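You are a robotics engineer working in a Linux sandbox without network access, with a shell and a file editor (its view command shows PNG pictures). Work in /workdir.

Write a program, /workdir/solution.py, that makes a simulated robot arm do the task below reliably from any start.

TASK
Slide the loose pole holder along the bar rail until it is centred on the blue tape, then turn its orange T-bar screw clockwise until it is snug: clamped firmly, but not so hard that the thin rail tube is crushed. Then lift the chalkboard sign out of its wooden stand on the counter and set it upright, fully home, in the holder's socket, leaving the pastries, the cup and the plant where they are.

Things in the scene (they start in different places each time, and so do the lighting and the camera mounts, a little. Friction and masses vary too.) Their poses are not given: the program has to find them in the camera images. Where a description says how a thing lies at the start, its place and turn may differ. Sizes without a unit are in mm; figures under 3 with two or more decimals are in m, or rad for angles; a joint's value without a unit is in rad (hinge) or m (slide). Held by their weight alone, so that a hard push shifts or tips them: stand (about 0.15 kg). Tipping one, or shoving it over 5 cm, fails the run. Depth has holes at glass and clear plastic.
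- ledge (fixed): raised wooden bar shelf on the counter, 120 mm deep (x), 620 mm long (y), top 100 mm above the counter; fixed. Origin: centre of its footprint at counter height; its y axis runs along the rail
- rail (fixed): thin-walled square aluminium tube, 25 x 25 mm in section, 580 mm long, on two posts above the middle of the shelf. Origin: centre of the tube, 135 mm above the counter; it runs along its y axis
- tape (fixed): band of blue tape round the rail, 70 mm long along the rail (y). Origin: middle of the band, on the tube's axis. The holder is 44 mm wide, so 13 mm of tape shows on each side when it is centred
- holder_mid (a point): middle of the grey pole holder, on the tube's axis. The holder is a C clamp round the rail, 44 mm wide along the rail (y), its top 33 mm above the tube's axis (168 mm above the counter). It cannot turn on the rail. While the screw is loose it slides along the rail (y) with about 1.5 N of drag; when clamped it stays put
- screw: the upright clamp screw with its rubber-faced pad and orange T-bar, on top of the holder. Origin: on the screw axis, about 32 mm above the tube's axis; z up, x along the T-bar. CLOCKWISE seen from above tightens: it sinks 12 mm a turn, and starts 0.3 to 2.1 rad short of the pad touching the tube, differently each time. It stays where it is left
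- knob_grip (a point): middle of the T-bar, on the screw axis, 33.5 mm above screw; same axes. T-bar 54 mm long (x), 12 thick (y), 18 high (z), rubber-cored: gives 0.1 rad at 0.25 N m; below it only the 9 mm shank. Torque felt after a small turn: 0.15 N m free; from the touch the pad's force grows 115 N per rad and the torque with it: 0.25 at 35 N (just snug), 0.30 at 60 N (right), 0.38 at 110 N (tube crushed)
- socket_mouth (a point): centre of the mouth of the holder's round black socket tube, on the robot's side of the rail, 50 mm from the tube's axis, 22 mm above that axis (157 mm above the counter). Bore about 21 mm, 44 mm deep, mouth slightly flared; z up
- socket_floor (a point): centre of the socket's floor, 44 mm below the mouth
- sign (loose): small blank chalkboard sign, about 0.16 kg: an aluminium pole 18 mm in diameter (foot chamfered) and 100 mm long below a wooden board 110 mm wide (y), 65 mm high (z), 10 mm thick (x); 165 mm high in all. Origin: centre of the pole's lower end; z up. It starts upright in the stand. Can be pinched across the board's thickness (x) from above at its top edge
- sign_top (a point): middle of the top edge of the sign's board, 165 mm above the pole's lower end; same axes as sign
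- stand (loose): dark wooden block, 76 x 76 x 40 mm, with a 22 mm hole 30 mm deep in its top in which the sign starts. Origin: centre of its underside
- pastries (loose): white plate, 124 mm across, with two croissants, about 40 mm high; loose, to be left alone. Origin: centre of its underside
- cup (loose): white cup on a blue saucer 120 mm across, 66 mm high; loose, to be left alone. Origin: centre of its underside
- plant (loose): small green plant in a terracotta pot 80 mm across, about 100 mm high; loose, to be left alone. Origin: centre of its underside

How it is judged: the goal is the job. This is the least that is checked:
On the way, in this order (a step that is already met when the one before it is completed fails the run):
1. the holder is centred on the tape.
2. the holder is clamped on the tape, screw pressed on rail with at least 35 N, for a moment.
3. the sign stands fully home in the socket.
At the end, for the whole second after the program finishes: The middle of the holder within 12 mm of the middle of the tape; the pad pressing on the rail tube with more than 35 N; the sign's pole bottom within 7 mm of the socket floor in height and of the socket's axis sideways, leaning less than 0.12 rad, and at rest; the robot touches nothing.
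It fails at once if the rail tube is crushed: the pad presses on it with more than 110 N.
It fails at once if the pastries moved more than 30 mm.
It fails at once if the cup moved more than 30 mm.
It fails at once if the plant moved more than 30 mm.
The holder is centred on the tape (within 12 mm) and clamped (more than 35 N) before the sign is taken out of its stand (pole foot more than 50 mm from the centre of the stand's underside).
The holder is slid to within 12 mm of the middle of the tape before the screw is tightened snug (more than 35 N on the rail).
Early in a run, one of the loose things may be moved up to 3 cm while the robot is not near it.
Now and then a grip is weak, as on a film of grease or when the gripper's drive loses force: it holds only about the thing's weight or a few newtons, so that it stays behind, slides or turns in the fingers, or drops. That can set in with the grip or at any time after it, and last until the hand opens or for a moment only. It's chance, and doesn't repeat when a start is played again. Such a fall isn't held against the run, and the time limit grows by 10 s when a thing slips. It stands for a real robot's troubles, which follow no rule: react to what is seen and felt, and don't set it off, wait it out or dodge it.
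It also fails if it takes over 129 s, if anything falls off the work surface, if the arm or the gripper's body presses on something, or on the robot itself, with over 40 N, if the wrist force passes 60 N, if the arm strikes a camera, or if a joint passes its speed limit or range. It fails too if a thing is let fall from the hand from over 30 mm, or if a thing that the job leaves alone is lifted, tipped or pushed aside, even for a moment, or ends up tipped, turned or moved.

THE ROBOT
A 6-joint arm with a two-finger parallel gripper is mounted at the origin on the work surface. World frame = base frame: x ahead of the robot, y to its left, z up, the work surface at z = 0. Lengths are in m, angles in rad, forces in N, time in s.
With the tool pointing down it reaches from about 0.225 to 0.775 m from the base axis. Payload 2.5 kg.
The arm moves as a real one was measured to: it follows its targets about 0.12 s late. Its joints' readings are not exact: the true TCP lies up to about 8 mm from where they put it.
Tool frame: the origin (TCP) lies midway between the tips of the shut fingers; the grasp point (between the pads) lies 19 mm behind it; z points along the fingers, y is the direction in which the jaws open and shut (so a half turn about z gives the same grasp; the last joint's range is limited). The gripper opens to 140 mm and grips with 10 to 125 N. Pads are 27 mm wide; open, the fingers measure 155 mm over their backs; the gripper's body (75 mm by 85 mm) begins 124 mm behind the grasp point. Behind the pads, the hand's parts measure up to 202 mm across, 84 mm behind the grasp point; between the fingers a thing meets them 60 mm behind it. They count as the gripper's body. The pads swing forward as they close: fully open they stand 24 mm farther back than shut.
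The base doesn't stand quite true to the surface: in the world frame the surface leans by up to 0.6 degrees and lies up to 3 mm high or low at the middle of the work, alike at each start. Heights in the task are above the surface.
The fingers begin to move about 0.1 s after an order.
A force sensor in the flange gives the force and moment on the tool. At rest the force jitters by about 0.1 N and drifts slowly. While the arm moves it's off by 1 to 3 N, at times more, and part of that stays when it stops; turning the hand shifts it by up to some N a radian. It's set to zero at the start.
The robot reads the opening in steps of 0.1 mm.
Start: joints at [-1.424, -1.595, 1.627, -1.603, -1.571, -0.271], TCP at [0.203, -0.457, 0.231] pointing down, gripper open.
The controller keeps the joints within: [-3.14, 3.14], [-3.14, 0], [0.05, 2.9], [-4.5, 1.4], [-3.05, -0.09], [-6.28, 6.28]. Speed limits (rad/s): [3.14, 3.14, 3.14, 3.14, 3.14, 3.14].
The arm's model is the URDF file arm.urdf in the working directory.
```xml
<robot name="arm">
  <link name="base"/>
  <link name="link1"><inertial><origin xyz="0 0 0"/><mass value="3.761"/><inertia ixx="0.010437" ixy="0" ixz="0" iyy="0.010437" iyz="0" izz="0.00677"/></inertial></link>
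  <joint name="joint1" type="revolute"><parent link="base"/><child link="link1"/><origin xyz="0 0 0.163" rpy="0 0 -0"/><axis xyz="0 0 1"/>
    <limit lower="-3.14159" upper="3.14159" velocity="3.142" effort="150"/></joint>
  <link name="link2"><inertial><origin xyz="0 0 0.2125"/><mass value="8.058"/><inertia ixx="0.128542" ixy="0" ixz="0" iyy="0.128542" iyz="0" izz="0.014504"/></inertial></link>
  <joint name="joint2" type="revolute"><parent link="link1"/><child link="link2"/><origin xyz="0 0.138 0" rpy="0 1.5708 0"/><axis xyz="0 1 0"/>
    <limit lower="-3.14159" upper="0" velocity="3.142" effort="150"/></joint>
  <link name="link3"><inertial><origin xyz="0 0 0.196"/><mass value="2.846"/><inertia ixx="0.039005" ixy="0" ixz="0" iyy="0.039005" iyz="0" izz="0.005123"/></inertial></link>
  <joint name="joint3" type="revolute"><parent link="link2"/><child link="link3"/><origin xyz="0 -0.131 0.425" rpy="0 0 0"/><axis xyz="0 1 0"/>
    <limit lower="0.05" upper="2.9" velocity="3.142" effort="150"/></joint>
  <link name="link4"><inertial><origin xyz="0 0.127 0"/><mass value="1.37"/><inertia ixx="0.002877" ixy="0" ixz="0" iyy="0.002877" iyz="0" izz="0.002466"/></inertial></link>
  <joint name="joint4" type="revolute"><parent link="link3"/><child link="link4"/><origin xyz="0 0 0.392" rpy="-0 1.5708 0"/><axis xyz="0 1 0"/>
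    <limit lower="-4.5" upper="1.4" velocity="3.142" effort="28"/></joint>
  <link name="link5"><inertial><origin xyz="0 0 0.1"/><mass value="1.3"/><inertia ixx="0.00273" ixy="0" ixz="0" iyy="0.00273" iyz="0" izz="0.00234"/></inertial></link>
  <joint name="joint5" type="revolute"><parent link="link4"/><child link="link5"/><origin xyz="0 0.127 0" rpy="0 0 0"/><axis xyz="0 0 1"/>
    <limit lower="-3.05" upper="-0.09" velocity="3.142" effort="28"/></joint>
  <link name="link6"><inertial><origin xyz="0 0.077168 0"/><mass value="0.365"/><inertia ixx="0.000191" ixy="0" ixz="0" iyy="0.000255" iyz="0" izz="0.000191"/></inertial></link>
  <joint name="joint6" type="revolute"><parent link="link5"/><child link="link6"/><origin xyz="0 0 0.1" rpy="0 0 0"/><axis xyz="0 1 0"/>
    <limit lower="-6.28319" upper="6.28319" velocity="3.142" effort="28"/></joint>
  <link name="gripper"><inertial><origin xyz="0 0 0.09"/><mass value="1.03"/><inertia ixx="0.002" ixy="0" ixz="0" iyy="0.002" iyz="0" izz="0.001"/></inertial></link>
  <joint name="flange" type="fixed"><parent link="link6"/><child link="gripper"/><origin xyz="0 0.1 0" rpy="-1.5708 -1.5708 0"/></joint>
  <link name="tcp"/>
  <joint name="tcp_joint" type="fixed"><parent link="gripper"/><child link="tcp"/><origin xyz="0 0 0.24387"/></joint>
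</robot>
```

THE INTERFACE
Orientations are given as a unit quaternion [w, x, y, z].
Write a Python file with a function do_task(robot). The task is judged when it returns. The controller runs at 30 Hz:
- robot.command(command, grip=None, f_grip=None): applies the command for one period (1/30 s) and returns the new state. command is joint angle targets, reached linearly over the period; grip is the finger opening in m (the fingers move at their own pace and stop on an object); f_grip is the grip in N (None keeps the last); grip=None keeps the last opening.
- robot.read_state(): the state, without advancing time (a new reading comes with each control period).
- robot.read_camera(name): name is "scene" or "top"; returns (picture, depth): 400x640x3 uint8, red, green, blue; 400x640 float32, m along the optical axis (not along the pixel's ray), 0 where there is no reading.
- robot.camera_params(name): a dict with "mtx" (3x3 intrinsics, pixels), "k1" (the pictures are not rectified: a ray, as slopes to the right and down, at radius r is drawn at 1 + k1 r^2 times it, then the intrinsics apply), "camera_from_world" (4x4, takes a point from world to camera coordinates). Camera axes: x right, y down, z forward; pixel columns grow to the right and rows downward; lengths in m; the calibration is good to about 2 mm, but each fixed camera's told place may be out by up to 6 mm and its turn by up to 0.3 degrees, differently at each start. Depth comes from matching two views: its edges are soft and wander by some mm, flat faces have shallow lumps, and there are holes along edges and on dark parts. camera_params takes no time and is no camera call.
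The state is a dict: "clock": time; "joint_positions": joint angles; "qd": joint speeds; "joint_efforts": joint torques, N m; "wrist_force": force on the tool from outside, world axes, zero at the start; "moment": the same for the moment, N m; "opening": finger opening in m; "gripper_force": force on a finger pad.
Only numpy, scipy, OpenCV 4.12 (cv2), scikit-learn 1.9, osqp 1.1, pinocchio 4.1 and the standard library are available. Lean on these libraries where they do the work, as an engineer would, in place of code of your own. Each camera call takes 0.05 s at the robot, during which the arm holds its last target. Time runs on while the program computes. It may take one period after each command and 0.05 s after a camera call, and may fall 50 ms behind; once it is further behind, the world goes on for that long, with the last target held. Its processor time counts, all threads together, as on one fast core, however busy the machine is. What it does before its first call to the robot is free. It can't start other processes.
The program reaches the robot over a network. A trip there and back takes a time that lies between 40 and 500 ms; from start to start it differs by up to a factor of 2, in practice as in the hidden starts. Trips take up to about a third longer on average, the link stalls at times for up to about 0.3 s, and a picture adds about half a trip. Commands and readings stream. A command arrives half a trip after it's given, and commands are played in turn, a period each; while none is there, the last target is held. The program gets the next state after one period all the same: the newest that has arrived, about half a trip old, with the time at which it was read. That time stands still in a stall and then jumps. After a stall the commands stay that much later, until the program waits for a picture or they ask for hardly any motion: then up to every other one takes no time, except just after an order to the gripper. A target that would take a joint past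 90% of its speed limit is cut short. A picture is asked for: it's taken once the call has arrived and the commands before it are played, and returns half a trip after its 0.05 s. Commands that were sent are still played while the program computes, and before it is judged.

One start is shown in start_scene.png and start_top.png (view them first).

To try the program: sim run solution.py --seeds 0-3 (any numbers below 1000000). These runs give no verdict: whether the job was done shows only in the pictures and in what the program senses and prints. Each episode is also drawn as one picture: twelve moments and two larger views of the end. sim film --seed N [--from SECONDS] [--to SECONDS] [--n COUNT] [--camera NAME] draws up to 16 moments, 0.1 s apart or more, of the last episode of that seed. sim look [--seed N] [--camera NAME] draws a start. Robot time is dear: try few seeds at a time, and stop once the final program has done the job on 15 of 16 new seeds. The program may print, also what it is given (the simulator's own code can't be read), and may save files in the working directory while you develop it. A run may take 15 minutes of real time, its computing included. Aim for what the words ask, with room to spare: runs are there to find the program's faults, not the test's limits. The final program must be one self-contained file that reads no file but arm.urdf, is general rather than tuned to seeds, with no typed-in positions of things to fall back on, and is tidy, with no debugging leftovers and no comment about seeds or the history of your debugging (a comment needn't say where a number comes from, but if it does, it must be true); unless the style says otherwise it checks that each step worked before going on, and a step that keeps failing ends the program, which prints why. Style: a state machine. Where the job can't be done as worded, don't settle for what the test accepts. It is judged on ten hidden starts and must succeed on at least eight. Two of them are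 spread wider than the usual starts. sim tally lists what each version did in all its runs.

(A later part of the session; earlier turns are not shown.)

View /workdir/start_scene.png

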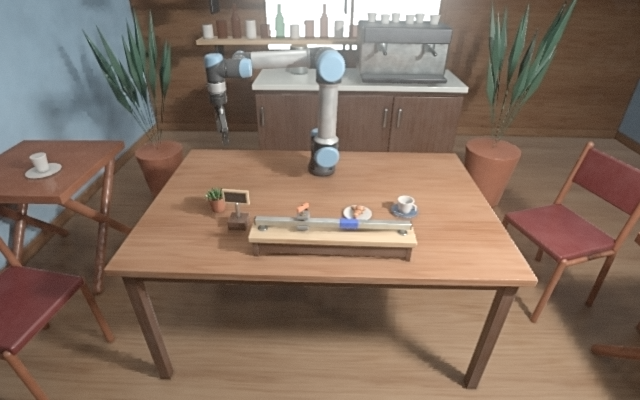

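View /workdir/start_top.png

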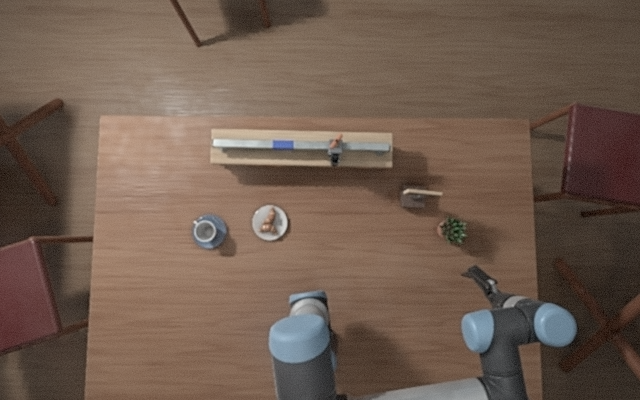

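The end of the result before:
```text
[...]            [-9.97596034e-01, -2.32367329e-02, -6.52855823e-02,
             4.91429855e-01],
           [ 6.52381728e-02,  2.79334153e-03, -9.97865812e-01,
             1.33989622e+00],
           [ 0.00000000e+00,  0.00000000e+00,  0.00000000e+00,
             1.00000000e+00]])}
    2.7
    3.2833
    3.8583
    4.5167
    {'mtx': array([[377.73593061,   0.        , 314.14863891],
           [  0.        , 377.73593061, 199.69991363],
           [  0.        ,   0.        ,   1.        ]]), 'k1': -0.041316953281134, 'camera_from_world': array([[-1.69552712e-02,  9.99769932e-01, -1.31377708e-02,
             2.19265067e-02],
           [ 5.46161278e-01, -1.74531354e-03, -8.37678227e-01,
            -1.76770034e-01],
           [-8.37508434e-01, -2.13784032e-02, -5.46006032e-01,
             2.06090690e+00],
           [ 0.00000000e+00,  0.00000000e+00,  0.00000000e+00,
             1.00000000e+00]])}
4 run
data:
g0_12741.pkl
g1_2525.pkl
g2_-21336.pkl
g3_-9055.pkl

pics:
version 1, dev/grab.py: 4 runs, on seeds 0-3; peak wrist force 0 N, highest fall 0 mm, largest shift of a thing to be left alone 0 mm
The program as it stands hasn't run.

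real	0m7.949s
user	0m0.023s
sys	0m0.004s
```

```bash
cd /workdir; cat > dev/view.py <<'E'
import pickle,glob,cv2,numpy as np
fs=sorted(glob.glob('data/g*.pkl'))
T=[];S=[]
for f in fs[:4]:
    d=pickle.load(open(f,'rb'))
    im,de=d['top'][0]
    T.append(cv2.resize(im[110:260,160:500,::-1],None,fx=3,fy=3,interpolation=cv2.INTER_CUBIC))
    im,de=d['scene'][0]
    S.append(cv2.resize(im[160:270,180:460,::-1],None,fx=3.6,fy=3.6,interpolation=cv2.INTER_CUBIC))
cv2.imwrite('dev/t.png',np.vstack([np.hstack(T[:2]),np.hstack(T[2:])]))
cv2.imwrite('dev/s.png',np.vstack([np.hstack(S[:2]),np.hstack(S[2:])]))
E
python3 dev/view.py
```

View /workdir/dev/t.png

View /workdir/dev/s.png

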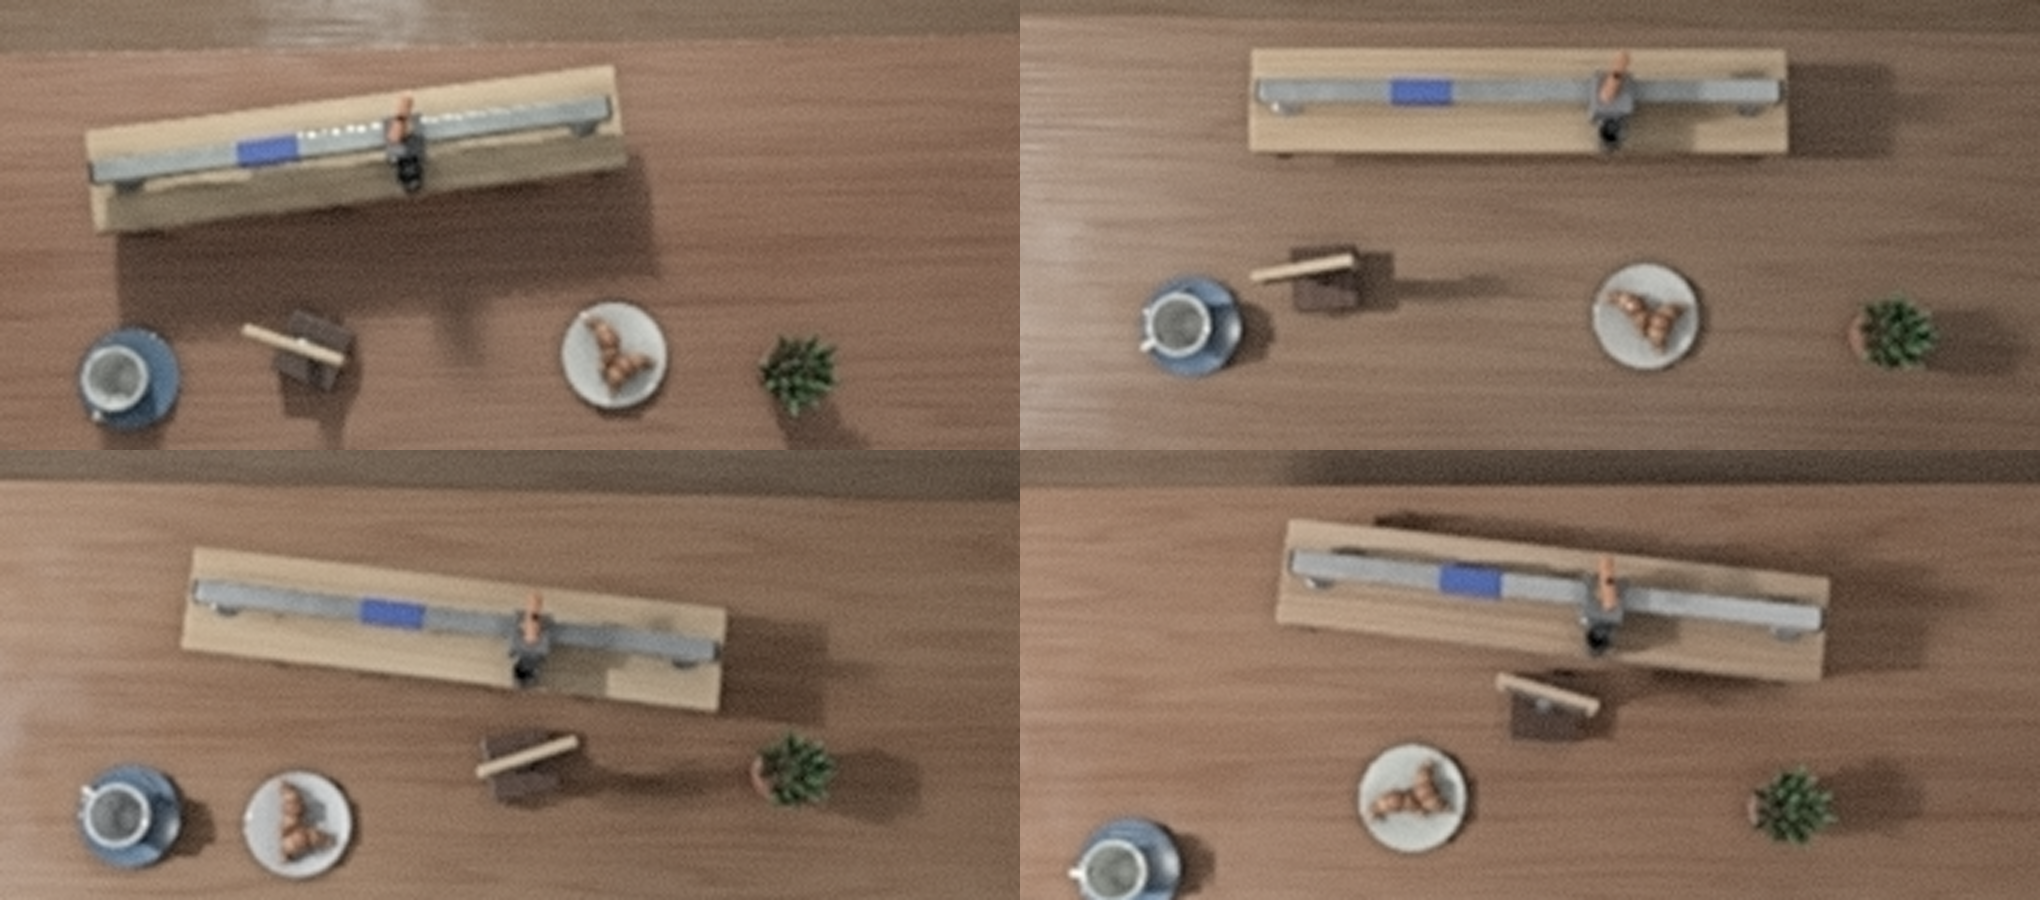

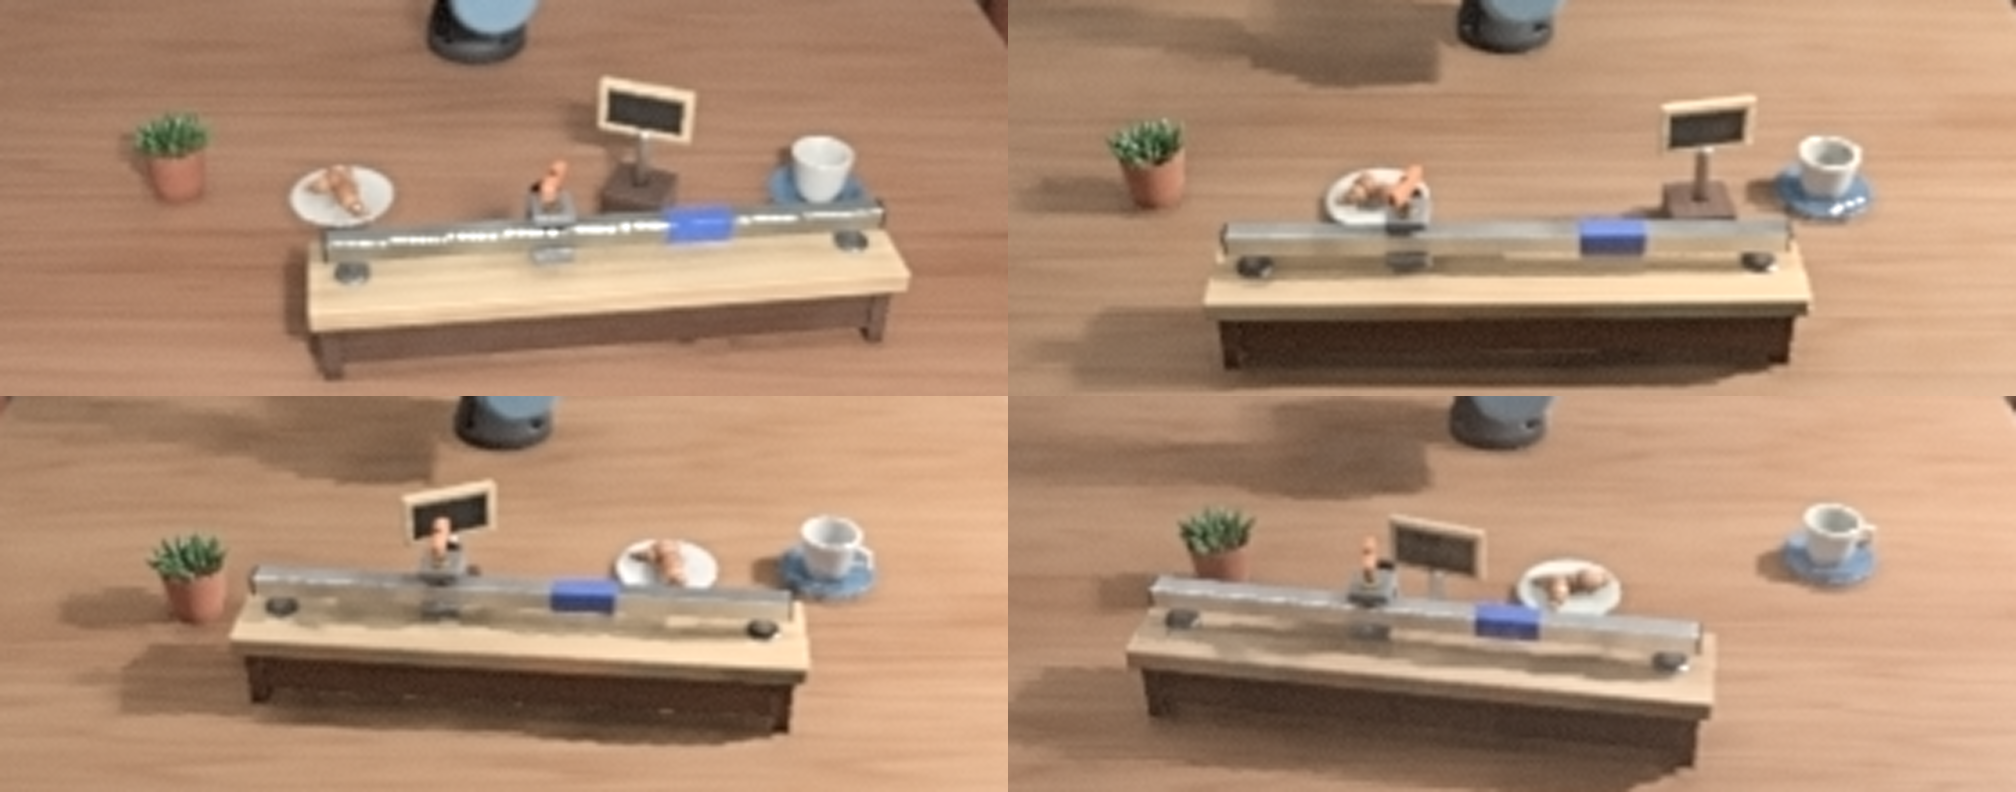

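```bash
cd /workdir; cat > dev/view2.py <<'E'
import pickle,glob,cv2,numpy as np
fs=sorted(glob.glob('data/g*.pkl'))
def cloud(de,p):
    K=p['mtx'];v,u=np.mgrid[:400,:640]
    x=(u-K[0,2])/K[0,0];y=(v-K[1,2])/K[1,1]
    xu,yu=x,y
    for i in range(5):
        s=1+p['k1']*(xu**2+yu**2);xu,yu=x/s,y/s
    P=np.stack([xu*de,yu*de,de],-1);T=np.linalg.inv(p['camera_from_world'])
    return P@T[:3,:3].T+T[:3,3]
T=[];S=[]
for f in fs[:4]:
    d=pickle.load(open(f,'rb'))
    for n,L,sl,z in (('top',T,np.s_[110:260,160:500],3),('scene',S,np.s_[160:270,180:460],3.6)):
        im,de=d[n][0]
        W=cloud(de,d[n+'_p'])
        c=cv2.applyColorMap(np.clip((W[...,2]+.02)/.24*255,0,255).astype(np.uint8),cv2.COLORMAP_TURBO);c[de==0]=0
        L.append(cv2.resize(c[sl],None,fx=z,fy=z,interpolation=cv2.INTER_NEAREST))
        m=(de>0)&(abs(W[...,2])<.02)&(W[...,0]>.15)&(W[...,0]<.75)&(abs(W[...,1])<.6)
        A=np.c_[W[m][:,:2]-[.5,0],np.ones(m.sum())];co=np.linalg.lstsq(A,W[m][:,2],rcond=None)[0]
        de2=d[n][1][1];mm=m&(de2>0)
        print(n,co.round(4),np.std(W[m][:,2]-A@co),np.std((de-de2)[mm]), np.std((im.astype(float)-d[n][1][0])[mm]))
cv2.imwrite('dev/t.png',np.vstack([np.hstack(T[:2]),np.hstack(T[2:])]))
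cv2.imwrite('dev/s.png',np.vstack([np.hstack(S[:2]),np.hstack(S[2:])]))
E
python3 dev/view2.py
```

View /workdir/dev/t.png

View /workdir/dev/s.png

```text
top [-0.0037 -0.0011 -0.0013] 0.003942858935148894 0.004304917 4.431250279246715
scene [-0.0016 -0.0014 -0.0059] 0.005402202355708758 0.006676308 1.7777854874826473
top [-0.0017 -0.0094 -0.0043] 0.004110742021455239 0.004358089 4.163070824553773
scene [-0.0014 -0.0084 -0.0036] 0.004858194690077893 0.0069561005 1.7612935313784674
top [ 0.0002 -0.0053  0.0022] 0.003780781396461961 0.004293238 4.126674308867013
scene [-0.0051 -0.0012 -0.0087] 0.00591083968382678 0.0068553383 1.7236772066790782
top [-0.0039 -0.0045  0.0037] 0.0036680039699338654 0.0041904785 4.054407304947621
scene [-0.0096 -0.0026  0.0088] 0.003550331062001362 0.006588115 1.696395354880075
```

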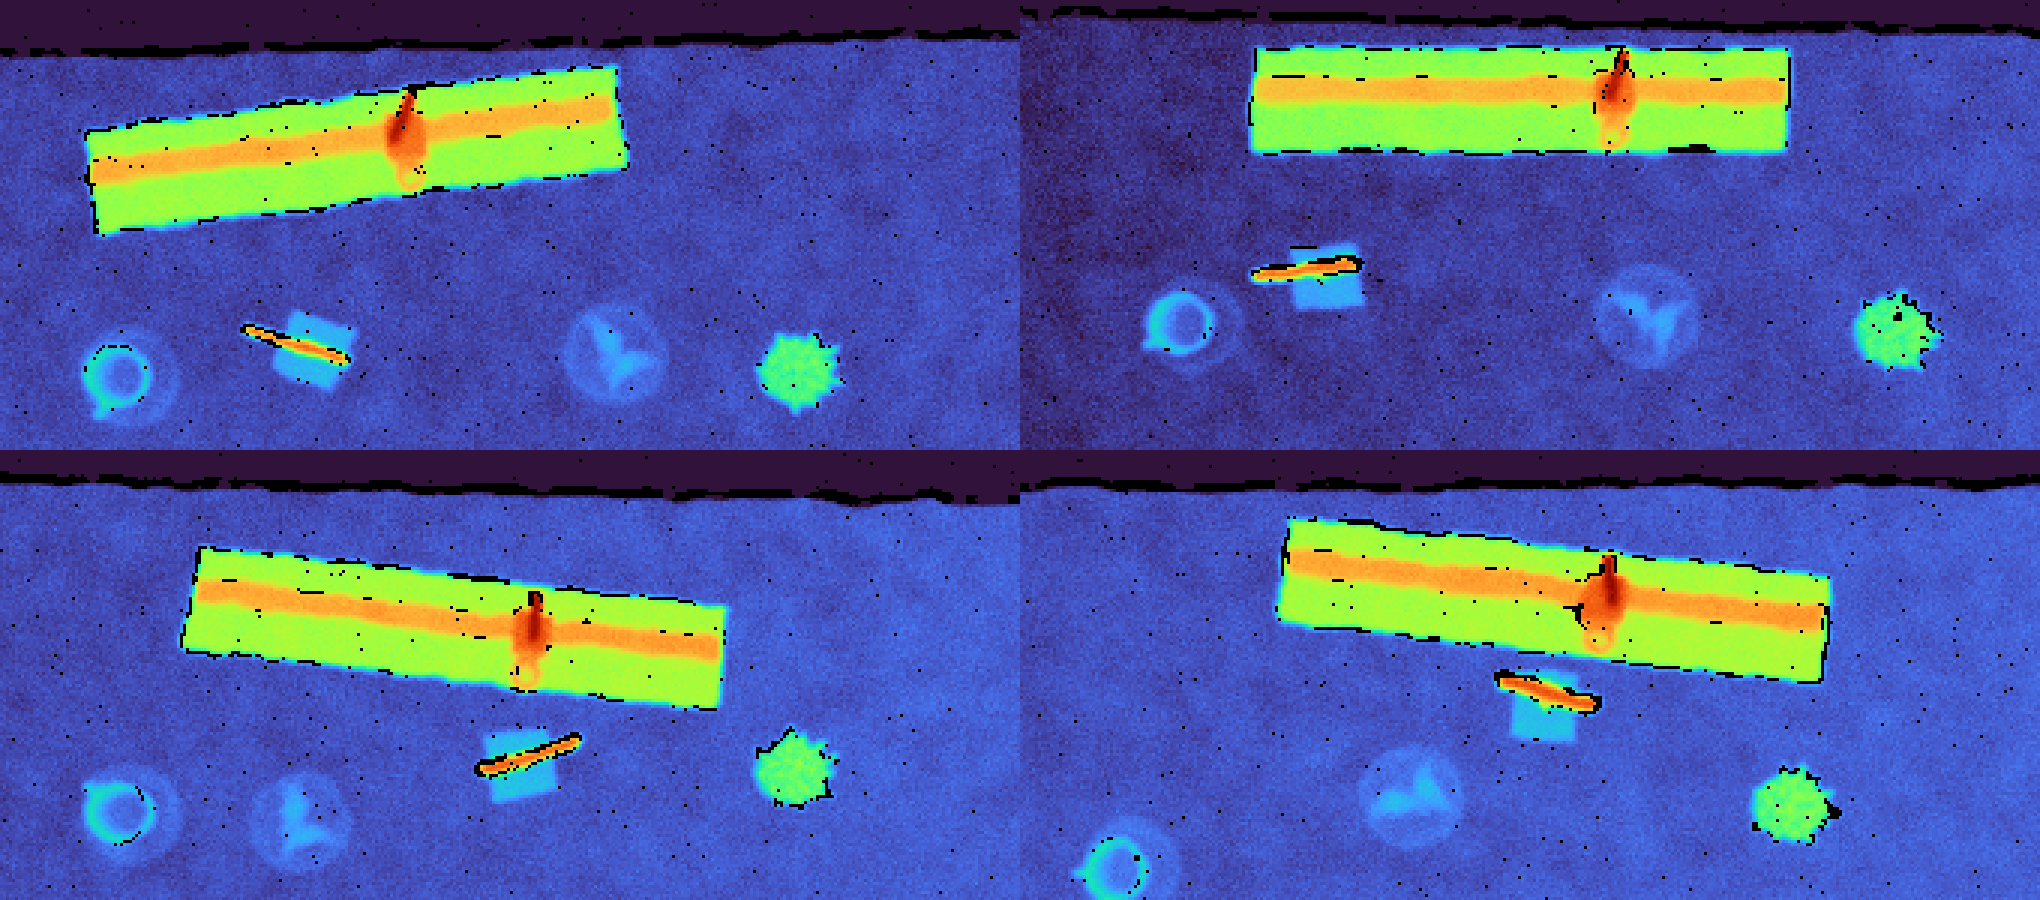

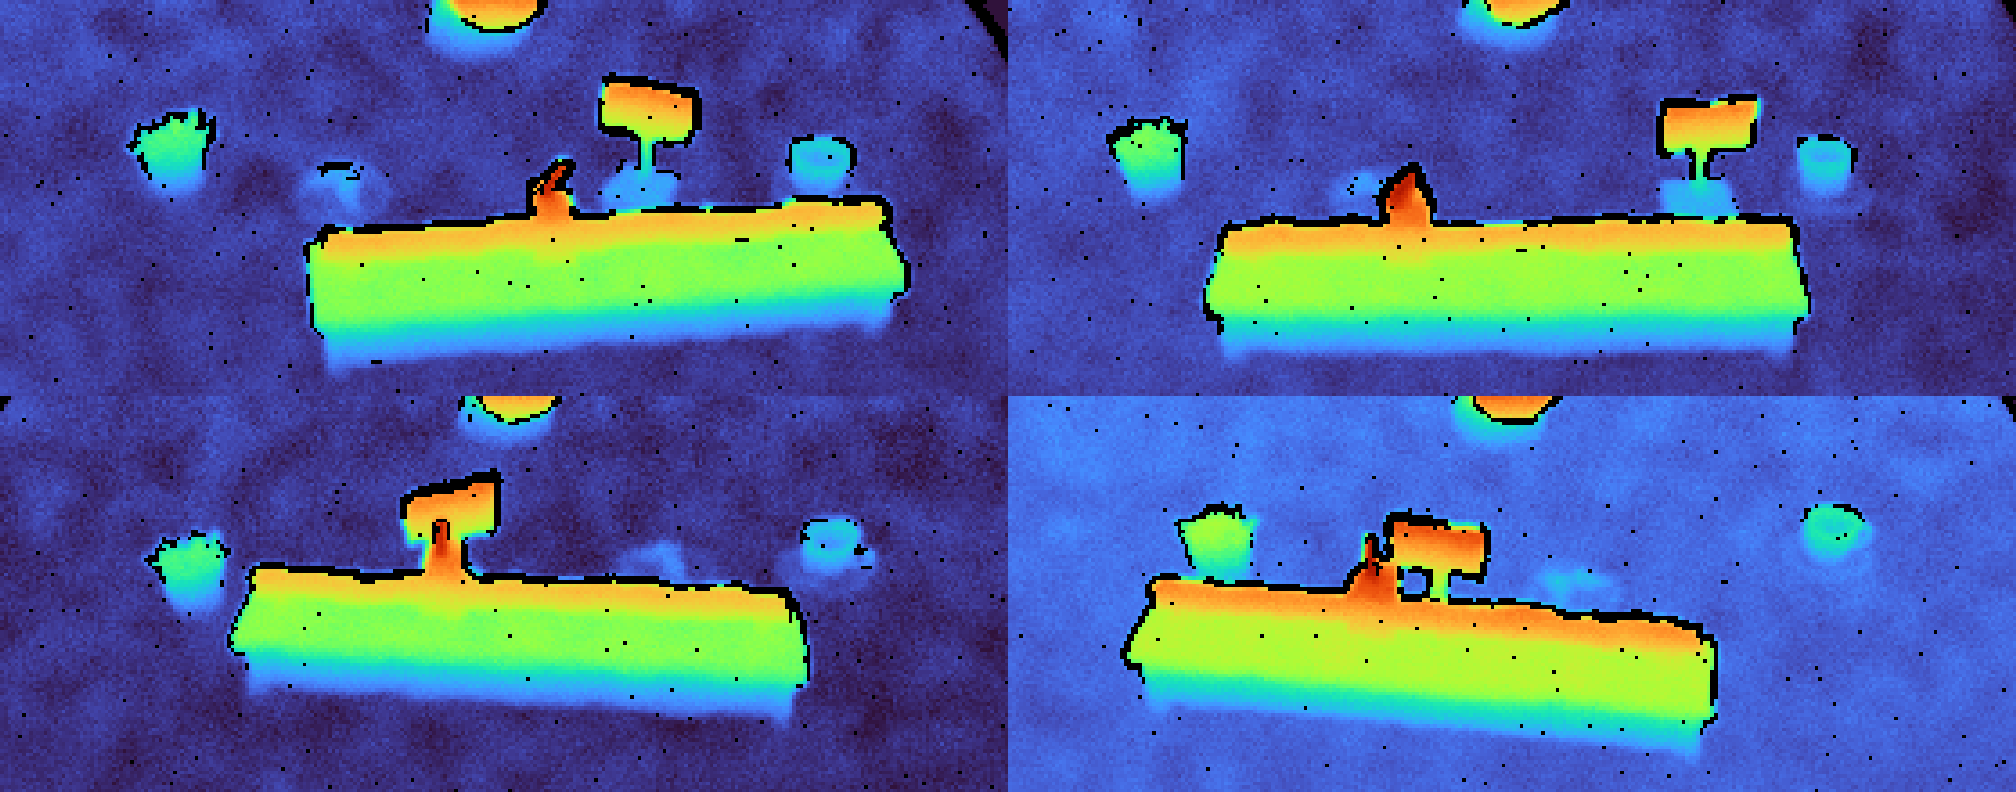

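```bash
cd /workdir; cat > dev/base.py <<'E'
import cv2
import numpy as np
import pinocchio as pin
from scipy import ndimage
from scipy.optimize import least_squares
cv2.setNumThreads(1)
DT=1/30
UP=np.array([0,0,1.])
def unit(a): return np.array([np.cos(a),np.sin(a),0.])
def wrap(a,period=2*np.pi): return (a+period/2)%period-period/2
class Camera:
    def __init__(s,params):
        s.K=params['mtx'];s.dist=np.array([params['k1'],0,0,0.]);s.T=np.array(params['camera_from_world'])
        s.R=s.T[:3,:3];s.eye=-s.R.T@s.T[:3,3]
        v,u=np.mgrid[:400,:640]
        x=(u-s.K[0,2])/s.K[0,0];y=(v-s.K[1,2])/s.K[1,1];xu,yu=x,y
        for _ in range(4):
            k=1+params['k1']*(xu**2+yu**2);xu,yu=x/k,y/k
        s.rays=np.stack([xu,yu,np.ones_like(xu)],-1)@s.R
        s.plane=None
    def level(s,depth):
        P=(s.eye+s.rays*depth[...,None])[::2,::2].reshape(-1,3)
        P=P[(abs(P[:,2])<.03)&(P[:,0]>.15)&(P[:,0]<.8)&(abs(P[:,1])<.6)]
        A=np.c_[P[:,:2],np.ones(len(P))];keep=np.ones(len(P),bool)
        for tol in (.012,.008,.006,.006):
            s.plane=np.linalg.lstsq(A[keep],P[keep,2],rcond=None)[0];keep=abs(A@s.plane-P[:,2])<tol
    def cloud(s,depth):
        P=s.eye+s.rays*depth[...,None]
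        P[...,2]-=P[...,:2]@s.plane[:2]+s.plane[2]
        P[depth<=0]=np.nan
        return P
    def pixels(s,P):
        P=np.array(P,float);P[...,2]+=P[...,:2]@s.plane[:2]+s.plane[2]
        C=(P-s.eye)@s.R.T;xy=C[...,:2]/C[...,2:]
        xy=xy*(1+s.dist[0]*(xy**2).sum(-1,keepdims=True))
        return xy*np.diag(s.K)[:2]+s.K[:2,2]
    def patch(s,img,origin,e1,r1,e2,r2):
        P=origin+r1[None,:,None]*e1+r2[:,None,None]*e2
        uv=s.pixels(P).astype(np.float32)
        return cv2.remap(img,uv[...,0],uv[...,1],cv2.INTER_CUBIC)
def mm(a,b): return np.arange(a,b+.5)/1000
def axis_of(xy,w=None):
    c=np.average(xy,0,w);ev,V=np.linalg.eigh(np.cov(xy.T,aweights=w))
    return c,np.arctan2(V[1,1],V[0,1]),np.sqrt(12*ev[::-1])
def blobs(mask,least):
    lab,n=ndimage.label(mask,np.ones((3,3)))
    return [lab==k for k in np.flatnonzero(np.bincount(lab.ravel())>=least) if k]
def find_rail(cam,img,P):
    h=P[...,2]
    for m in blobs((h>.085)&(h<.22),2000):
        top=m&(h<.115)
        if top.sum()<1500: continue
        c,a,size=axis_of(P[top][:,:2])
        if .5<size[0]<.75: break
    else: return None
    c=np.r_[c,0]
    for wid in (.04,.025,.02):
        d=P-c
        m=(abs(h-.1475)<.012)&(abs(d@unit(a))<.27)&(abs(d@unit(a+np.pi/2))<wid)
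        c,a,_=axis_of(P[m][:,:2]);c=np.r_[c,0]
    if np.sin(a)<0:a=wrap(a+np.pi)
    return c,a
E
cat > dev/p1.py <<'E'
import sys;sys.path.insert(0,'dev')
from base import *
import pickle,glob
rows=[]
for f in sorted(glob.glob('data/g*.pkl')):
    d=pickle.load(open(f,'rb'));cam=Camera(d['top_p']);cam.level(d['top'][0][1])
    for im,de in d['top']:
        P=cam.cloud(de);c,a=find_rail(cam,im,P);print(c.round(4),round(a,4))
    im=np.mean([x[0] for x in d['top'][:2]],0).astype(np.float32)
    p=cam.patch(im,c+UP*.1475,unit(a),mm(-330,330),unit(a-np.pi/2),mm(-80,80))
    p[80,::10]=(255,0,0)
    ch=(p[...,2]-p[...,0])/(p.sum(-1)+10)
    rows.append(np.hstack([np.clip(p[...,::-1],0,255),np.repeat(np.clip(170+ch*800,0,255)[...,None],3,-1)]))
    print(cam.eye)
cv2.imwrite('dev/t.png',cv2.resize(np.vstack(rows).astype(np.uint8),None,fx=1.5,fy=1.5))
E
python3 dev/p1.py; python3 -c "
import pinocchio as pin,numpy as np
m=pin.buildModelFromUrdf('arm.urdf');d=m.createData();q=np.array([-1.424, -1.595, 1.627, -1.603, -1.571, -0.271]);pin.framesForwardKinematics(m,d,q);print(d.oMf[m.getFrameId('tcp')])"
```

View /workdir/dev/t.png

```text
[0.6602 0.1667 0.    ] 1.6809
[0.6617 0.1585 0.    ] 1.6824
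[0.66   0.1701 0.    ] 1.683
[0.6613 0.1602 0.    ] 1.6799
[0.37829831 0.01000361 1.36298237]
[0.6994 0.0232 0.    ] 1.5884
[0.6986 0.035  0.    ] 1.5916
[0.6984 0.0364 0.    ] 1.588
[0.699  0.0342 0.    ] 1.5904
[0.40277708 0.01020111 1.36912312]
[0.6323 0.04   0.    ] 1.4742
[0.6336 0.05   0.    ] 1.4711
[0.6331 0.0483 0.    ] 1.475
[0.6331 0.0436 0.    ] 1.4743
[0.38974435 0.02699318 1.36814431]
[ 0.6598 -0.0606  0.    ] 1.4516
[ 0.6601 -0.0579  0.    ] 1.4532
[ 0.6601 -0.057   0.    ] 1.4535
[ 0.6597 -0.0606  0.    ] 1.4495
[ 3.95737369e-01 -7.06732746e-04  1.34193705e+00]
  R =
    0.405751    -0.913984 -0.000176123
   -0.913984    -0.405751 -0.000225497
 0.000134638  0.000252469           -1
  p =   0.20293 -0.456814  0.231482
```

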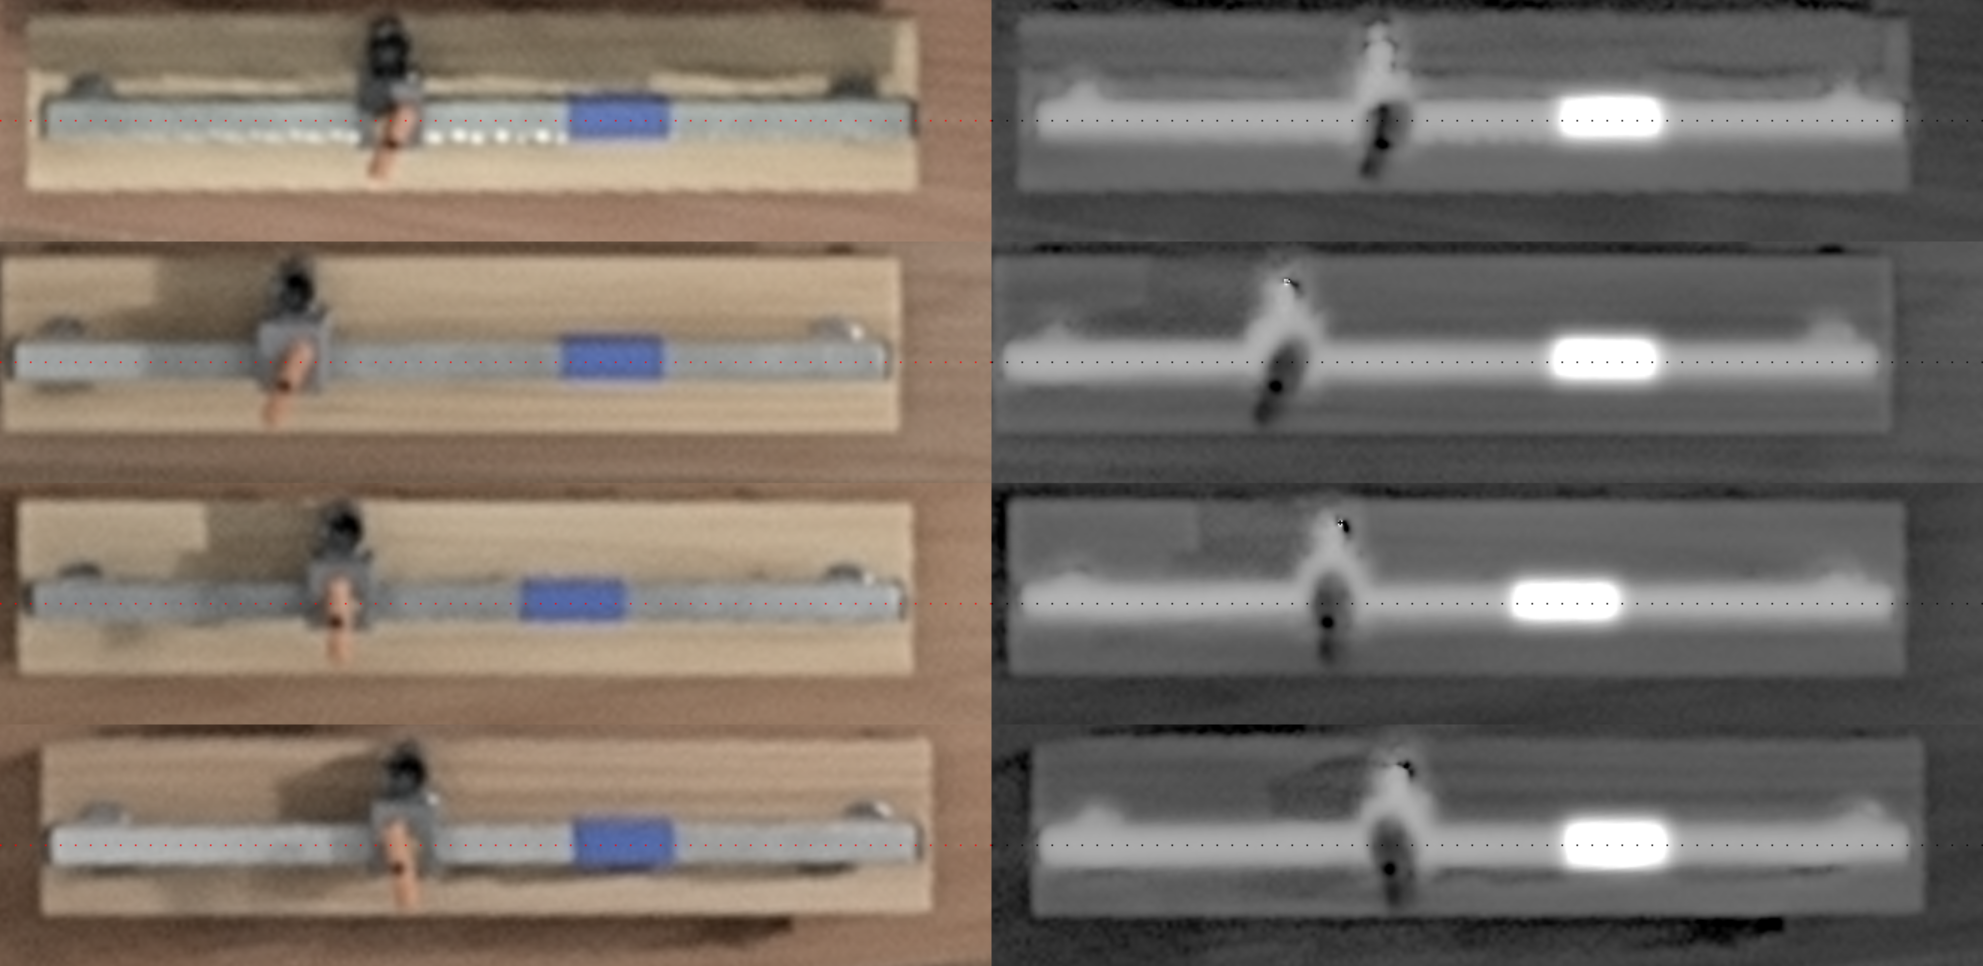

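```bash
cd /workdir; cat >> dev/base.py <<'E'
def refine_rail(cam,img,c,a):
    s,t=mm(-220,220)[::4],mm(-26,26)
    p=cam.patch(img,c+UP*.145,unit(a),s,unit(a-np.pi/2),t)
    grey=(p[...,2]-p[...,0])/(p.sum(-1)+10)
    w=np.clip(grey-(grey[:3].mean(0)+grey[-3:].mean(0))/2,0,None)**2+1e-9
    off=(w*t[:,None]).sum(0)/w.sum(0)
    k=least_squares(lambda k:k[0]+k[1]*s-off,[0,0],loss='cauchy',f_scale=.0005).x
    return c+k[0]*unit(a-np.pi/2),a-k[1]
def find_tape(cam,img,c,a):
    s=mm(-280,280)
    p=cam.patch(img,c+UP*.1475,unit(a),s,unit(a-np.pi/2),mm(-6,6)).mean(0)
    blue=(p[:,2]-p[:,0])/(p.sum(-1)+10)
    blue=np.clip((blue-np.median(blue))/(blue.max()-np.median(blue)),.3,.7)-.3
    return (blue*s).sum()/blue.sum(),blue.sum()/.4
def fit_bar(cam,field,c,a,half_len,half_w,free):
    s=np.linspace(-1,1,15);
    def cost(k):
        pass
def find_tbar(cam,img,P,c,a):
    d=P-c
    m=(P[...,2]>.188)&(P[...,2]<.23)&(abs(d@unit(a))<.29)&(abs(d@unit(a+np.pi/2))<.035)
    s0=np.median(d[m]@unit(a))
    r=mm(-45,45)
    p=cam.patch(img,c+s0*unit(a)+UP*.205,unit(a),r,unit(a+np.pi/2),r)
    orange=p[...,0]-p[...,1]
    X,Y=np.meshgrid(r,r)
    def model(k):
        x,y=X-k[0],Y-k[1];u=x*np.cos(k[2])+y*np.sin(k[2]);v=-x*np.sin(k[2])+y*np.cos(k[2])
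        return np.exp(-.5*(v/.0065)**2)/(1+np.exp((abs(u)-.026)/.003))
    near=np.hypot(X,Y)<.034
    def res(k):
        A=np.c_[model(k)[near],np.ones(near.sum()),X[near],Y[near]]
        return A@np.linalg.lstsq(A,orange[near],rcond=None)[0]-orange[near]
    a0=max(np.arange(0,np.pi,.2),key=lambda t:(model([0,0,t])*orange).sum())
    k=least_squares(res,[0,0,a0],x_scale=[.001,.001,.05],max_nfev=12).x
    return s0+k[0],k[1],wrap(a+k[2],np.pi)
def find_sign(cam,img,P,c,a):
    d=P-c;h=P[...,2]
    off=(abs(d@unit(a))>.32)|(abs(d@unit(a+np.pi/2))>.066)
    best=None
    for m in blobs(cv2.dilate(((h>.135)&(h<.2)&off).astype(np.uint8),np.ones((3,3))),40):
        m&=(h>.135)&(h<.2)&off
        if m.sum()<25: continue
        sc,sa,size=axis_of(P[m][:,:2])
        if .07<size[0]<.15 and size[1]<.035 and (best is None or m.sum()>best[0]): best=(m.sum(),sc,sa,size)
    if best is None: return None
    _,sc,sa,size=best;sc=np.r_[sc,0]
    grey=img[...,:2].mean(-1)
    for _ in range(2):
        s,t=mm(-70,70),mm(-20,20)
        p=cam.patch(grey,sc+UP*.175,unit(sa),s,unit(sa+np.pi/2),t)
        ridge=p[8:-8]-np.maximum(p[:-16],p[16:])
        mid=abs(s)<.045
        w=np.clip(ridge[:,mid],0,None)**2+1e-9
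        o=(w*t[8:-8,None]).sum(0)/w.sum(0)
        k=least_squares(lambda k:k[0]+k[1]*s[mid]-o,[0,0],loss='cauchy',f_scale=.001).x
        line=p[18:23].mean(0);g=ndimage.gaussian_filter1d(line,1.5,order=1)
        sh=np.arange(-10,11);sc_=g[70-55+sh]-g[70+55+sh]
        sc=sc+k[0]*unit(sa+np.pi/2)+sh[np.argmax(sc_)]/1000*unit(sa);sa+=k[1]
    return sc,wrap(sa-np.pi/2,np.pi)
E
cat > dev/p1.py <<'E'
import sys;sys.path.insert(0,'dev')
from base import *
import pickle,glob,time
rows=[]
for f in sorted(glob.glob('data/g*.pkl')):
    d=pickle.load(open(f,'rb'));cam=Camera(d['top_p']);cam.level(d['top'][0][1])
    for im,de in d['top']:
        t=time.time()
        im=im.astype(np.float32)
        P=cam.cloud(de);c,a=find_rail(cam,im,P);c,a=refine_rail(cam,im,c,a)
        st,w=find_tape(cam,im,c,a);sb,ob,ab=find_tbar(cam,im,P,c,a);sc,sa=find_sign(cam,im,P,c,a)
        print((c+st*unit(a))[:2].round(4),round(a,4),round(w),np.round([sb-st,ob,ab],4),sc[:2].round(4),round(sa,3),round(time.time()-t,2))
    r=mm(-80,80)
    p=cam.patch(im,c+sb*unit(a)+UP*.205,unit(ab),r,unit(ab+np.pi/2),r);p[74:87:12,53:108:3]=(0,255,0)
    q=cam.patch(im,sc+UP*.175,unit(sa+np.pi/2),r,unit(sa),r);q[75:86:10,25:136:5]=(255,0,0)
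    rows.append(np.vstack([p,q])[...,::-1].clip(0,255))
cv2.imwrite('dev/t.png',cv2.resize(np.hstack(rows).astype(np.uint8),None,fx=2.5,fy=2.5))
E
python3 dev/p1.py
```

View /workdir/dev/t.png

```text
[0.6521 0.2418] 1.6813 66 [-0.1527  0.0029 -0.2748] [0.4341 0.2092] -0.326 0.05
[0.6522 0.2419] 1.6812 66 [-0.1527  0.003  -0.2734] [0.4342 0.2097] -0.325 0.04
[0.6521 0.2418] 1.6815 66 [-0.1525  0.0033 -0.2738] [0.4341 0.2091] -0.325 0.04
[0.6522 0.2418] 1.6812 66 [-0.1526  0.0031 -0.2763] [0.4341 0.2091] -0.325 0.04
[0.6977 0.1125] 1.5888 66 [-0.2092  0.0038 -0.3658] [0.4932 0.233 ] 0.188 0.04
[0.6977 0.1125] 1.5889 67 [-0.2093  0.004  -0.3721] [0.4932 0.2331] 0.188 0.04
[0.6977 0.1124] 1.5889 66 [-0.2092  0.0038 -0.3687] [0.4931 0.2334] 0.189 0.04
[0.6977 0.1125] 1.589 66 [-0.2093  0.0039 -0.3672] [0.4931 0.2334] 0.188 0.04
[0.6373 0.0955] 1.4722 68 [-0.1529  0.0034 -0.0732] [ 0.4786 -0.0543] 0.326 0.04
[0.6373 0.0955] 1.4721 68 [-0.1529  0.0036 -0.0708] [ 0.4786 -0.0542] 0.327 0.04
[0.6373 0.0955] 1.4723 68 [-0.153   0.0037 -0.0711] [ 0.4787 -0.0546] 0.327 0.04
[0.6373 0.0955] 1.4721 68 [-0.1529  0.0035 -0.075 ] [ 0.4784 -0.0537] 0.327 0.04
[0.6701 0.0244] 1.4517 66 [-0.1439  0.004   0.066 ] [ 0.5427 -0.0569] -0.289 0.04
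[0.6701 0.0245] 1.4516 66 [-0.144   0.0039  0.0618] [ 0.5428 -0.0568] -0.288 0.05
[0.6701 0.0244] 1.4516 66 [-0.1438  0.0039  0.0648] [ 0.5425 -0.0577] -0.288 0.04
[0.6701 0.0245] 1.4517 66 [-0.144   0.0039  0.0691] [ 0.5426 -0.0573] -0.289 0.04
```

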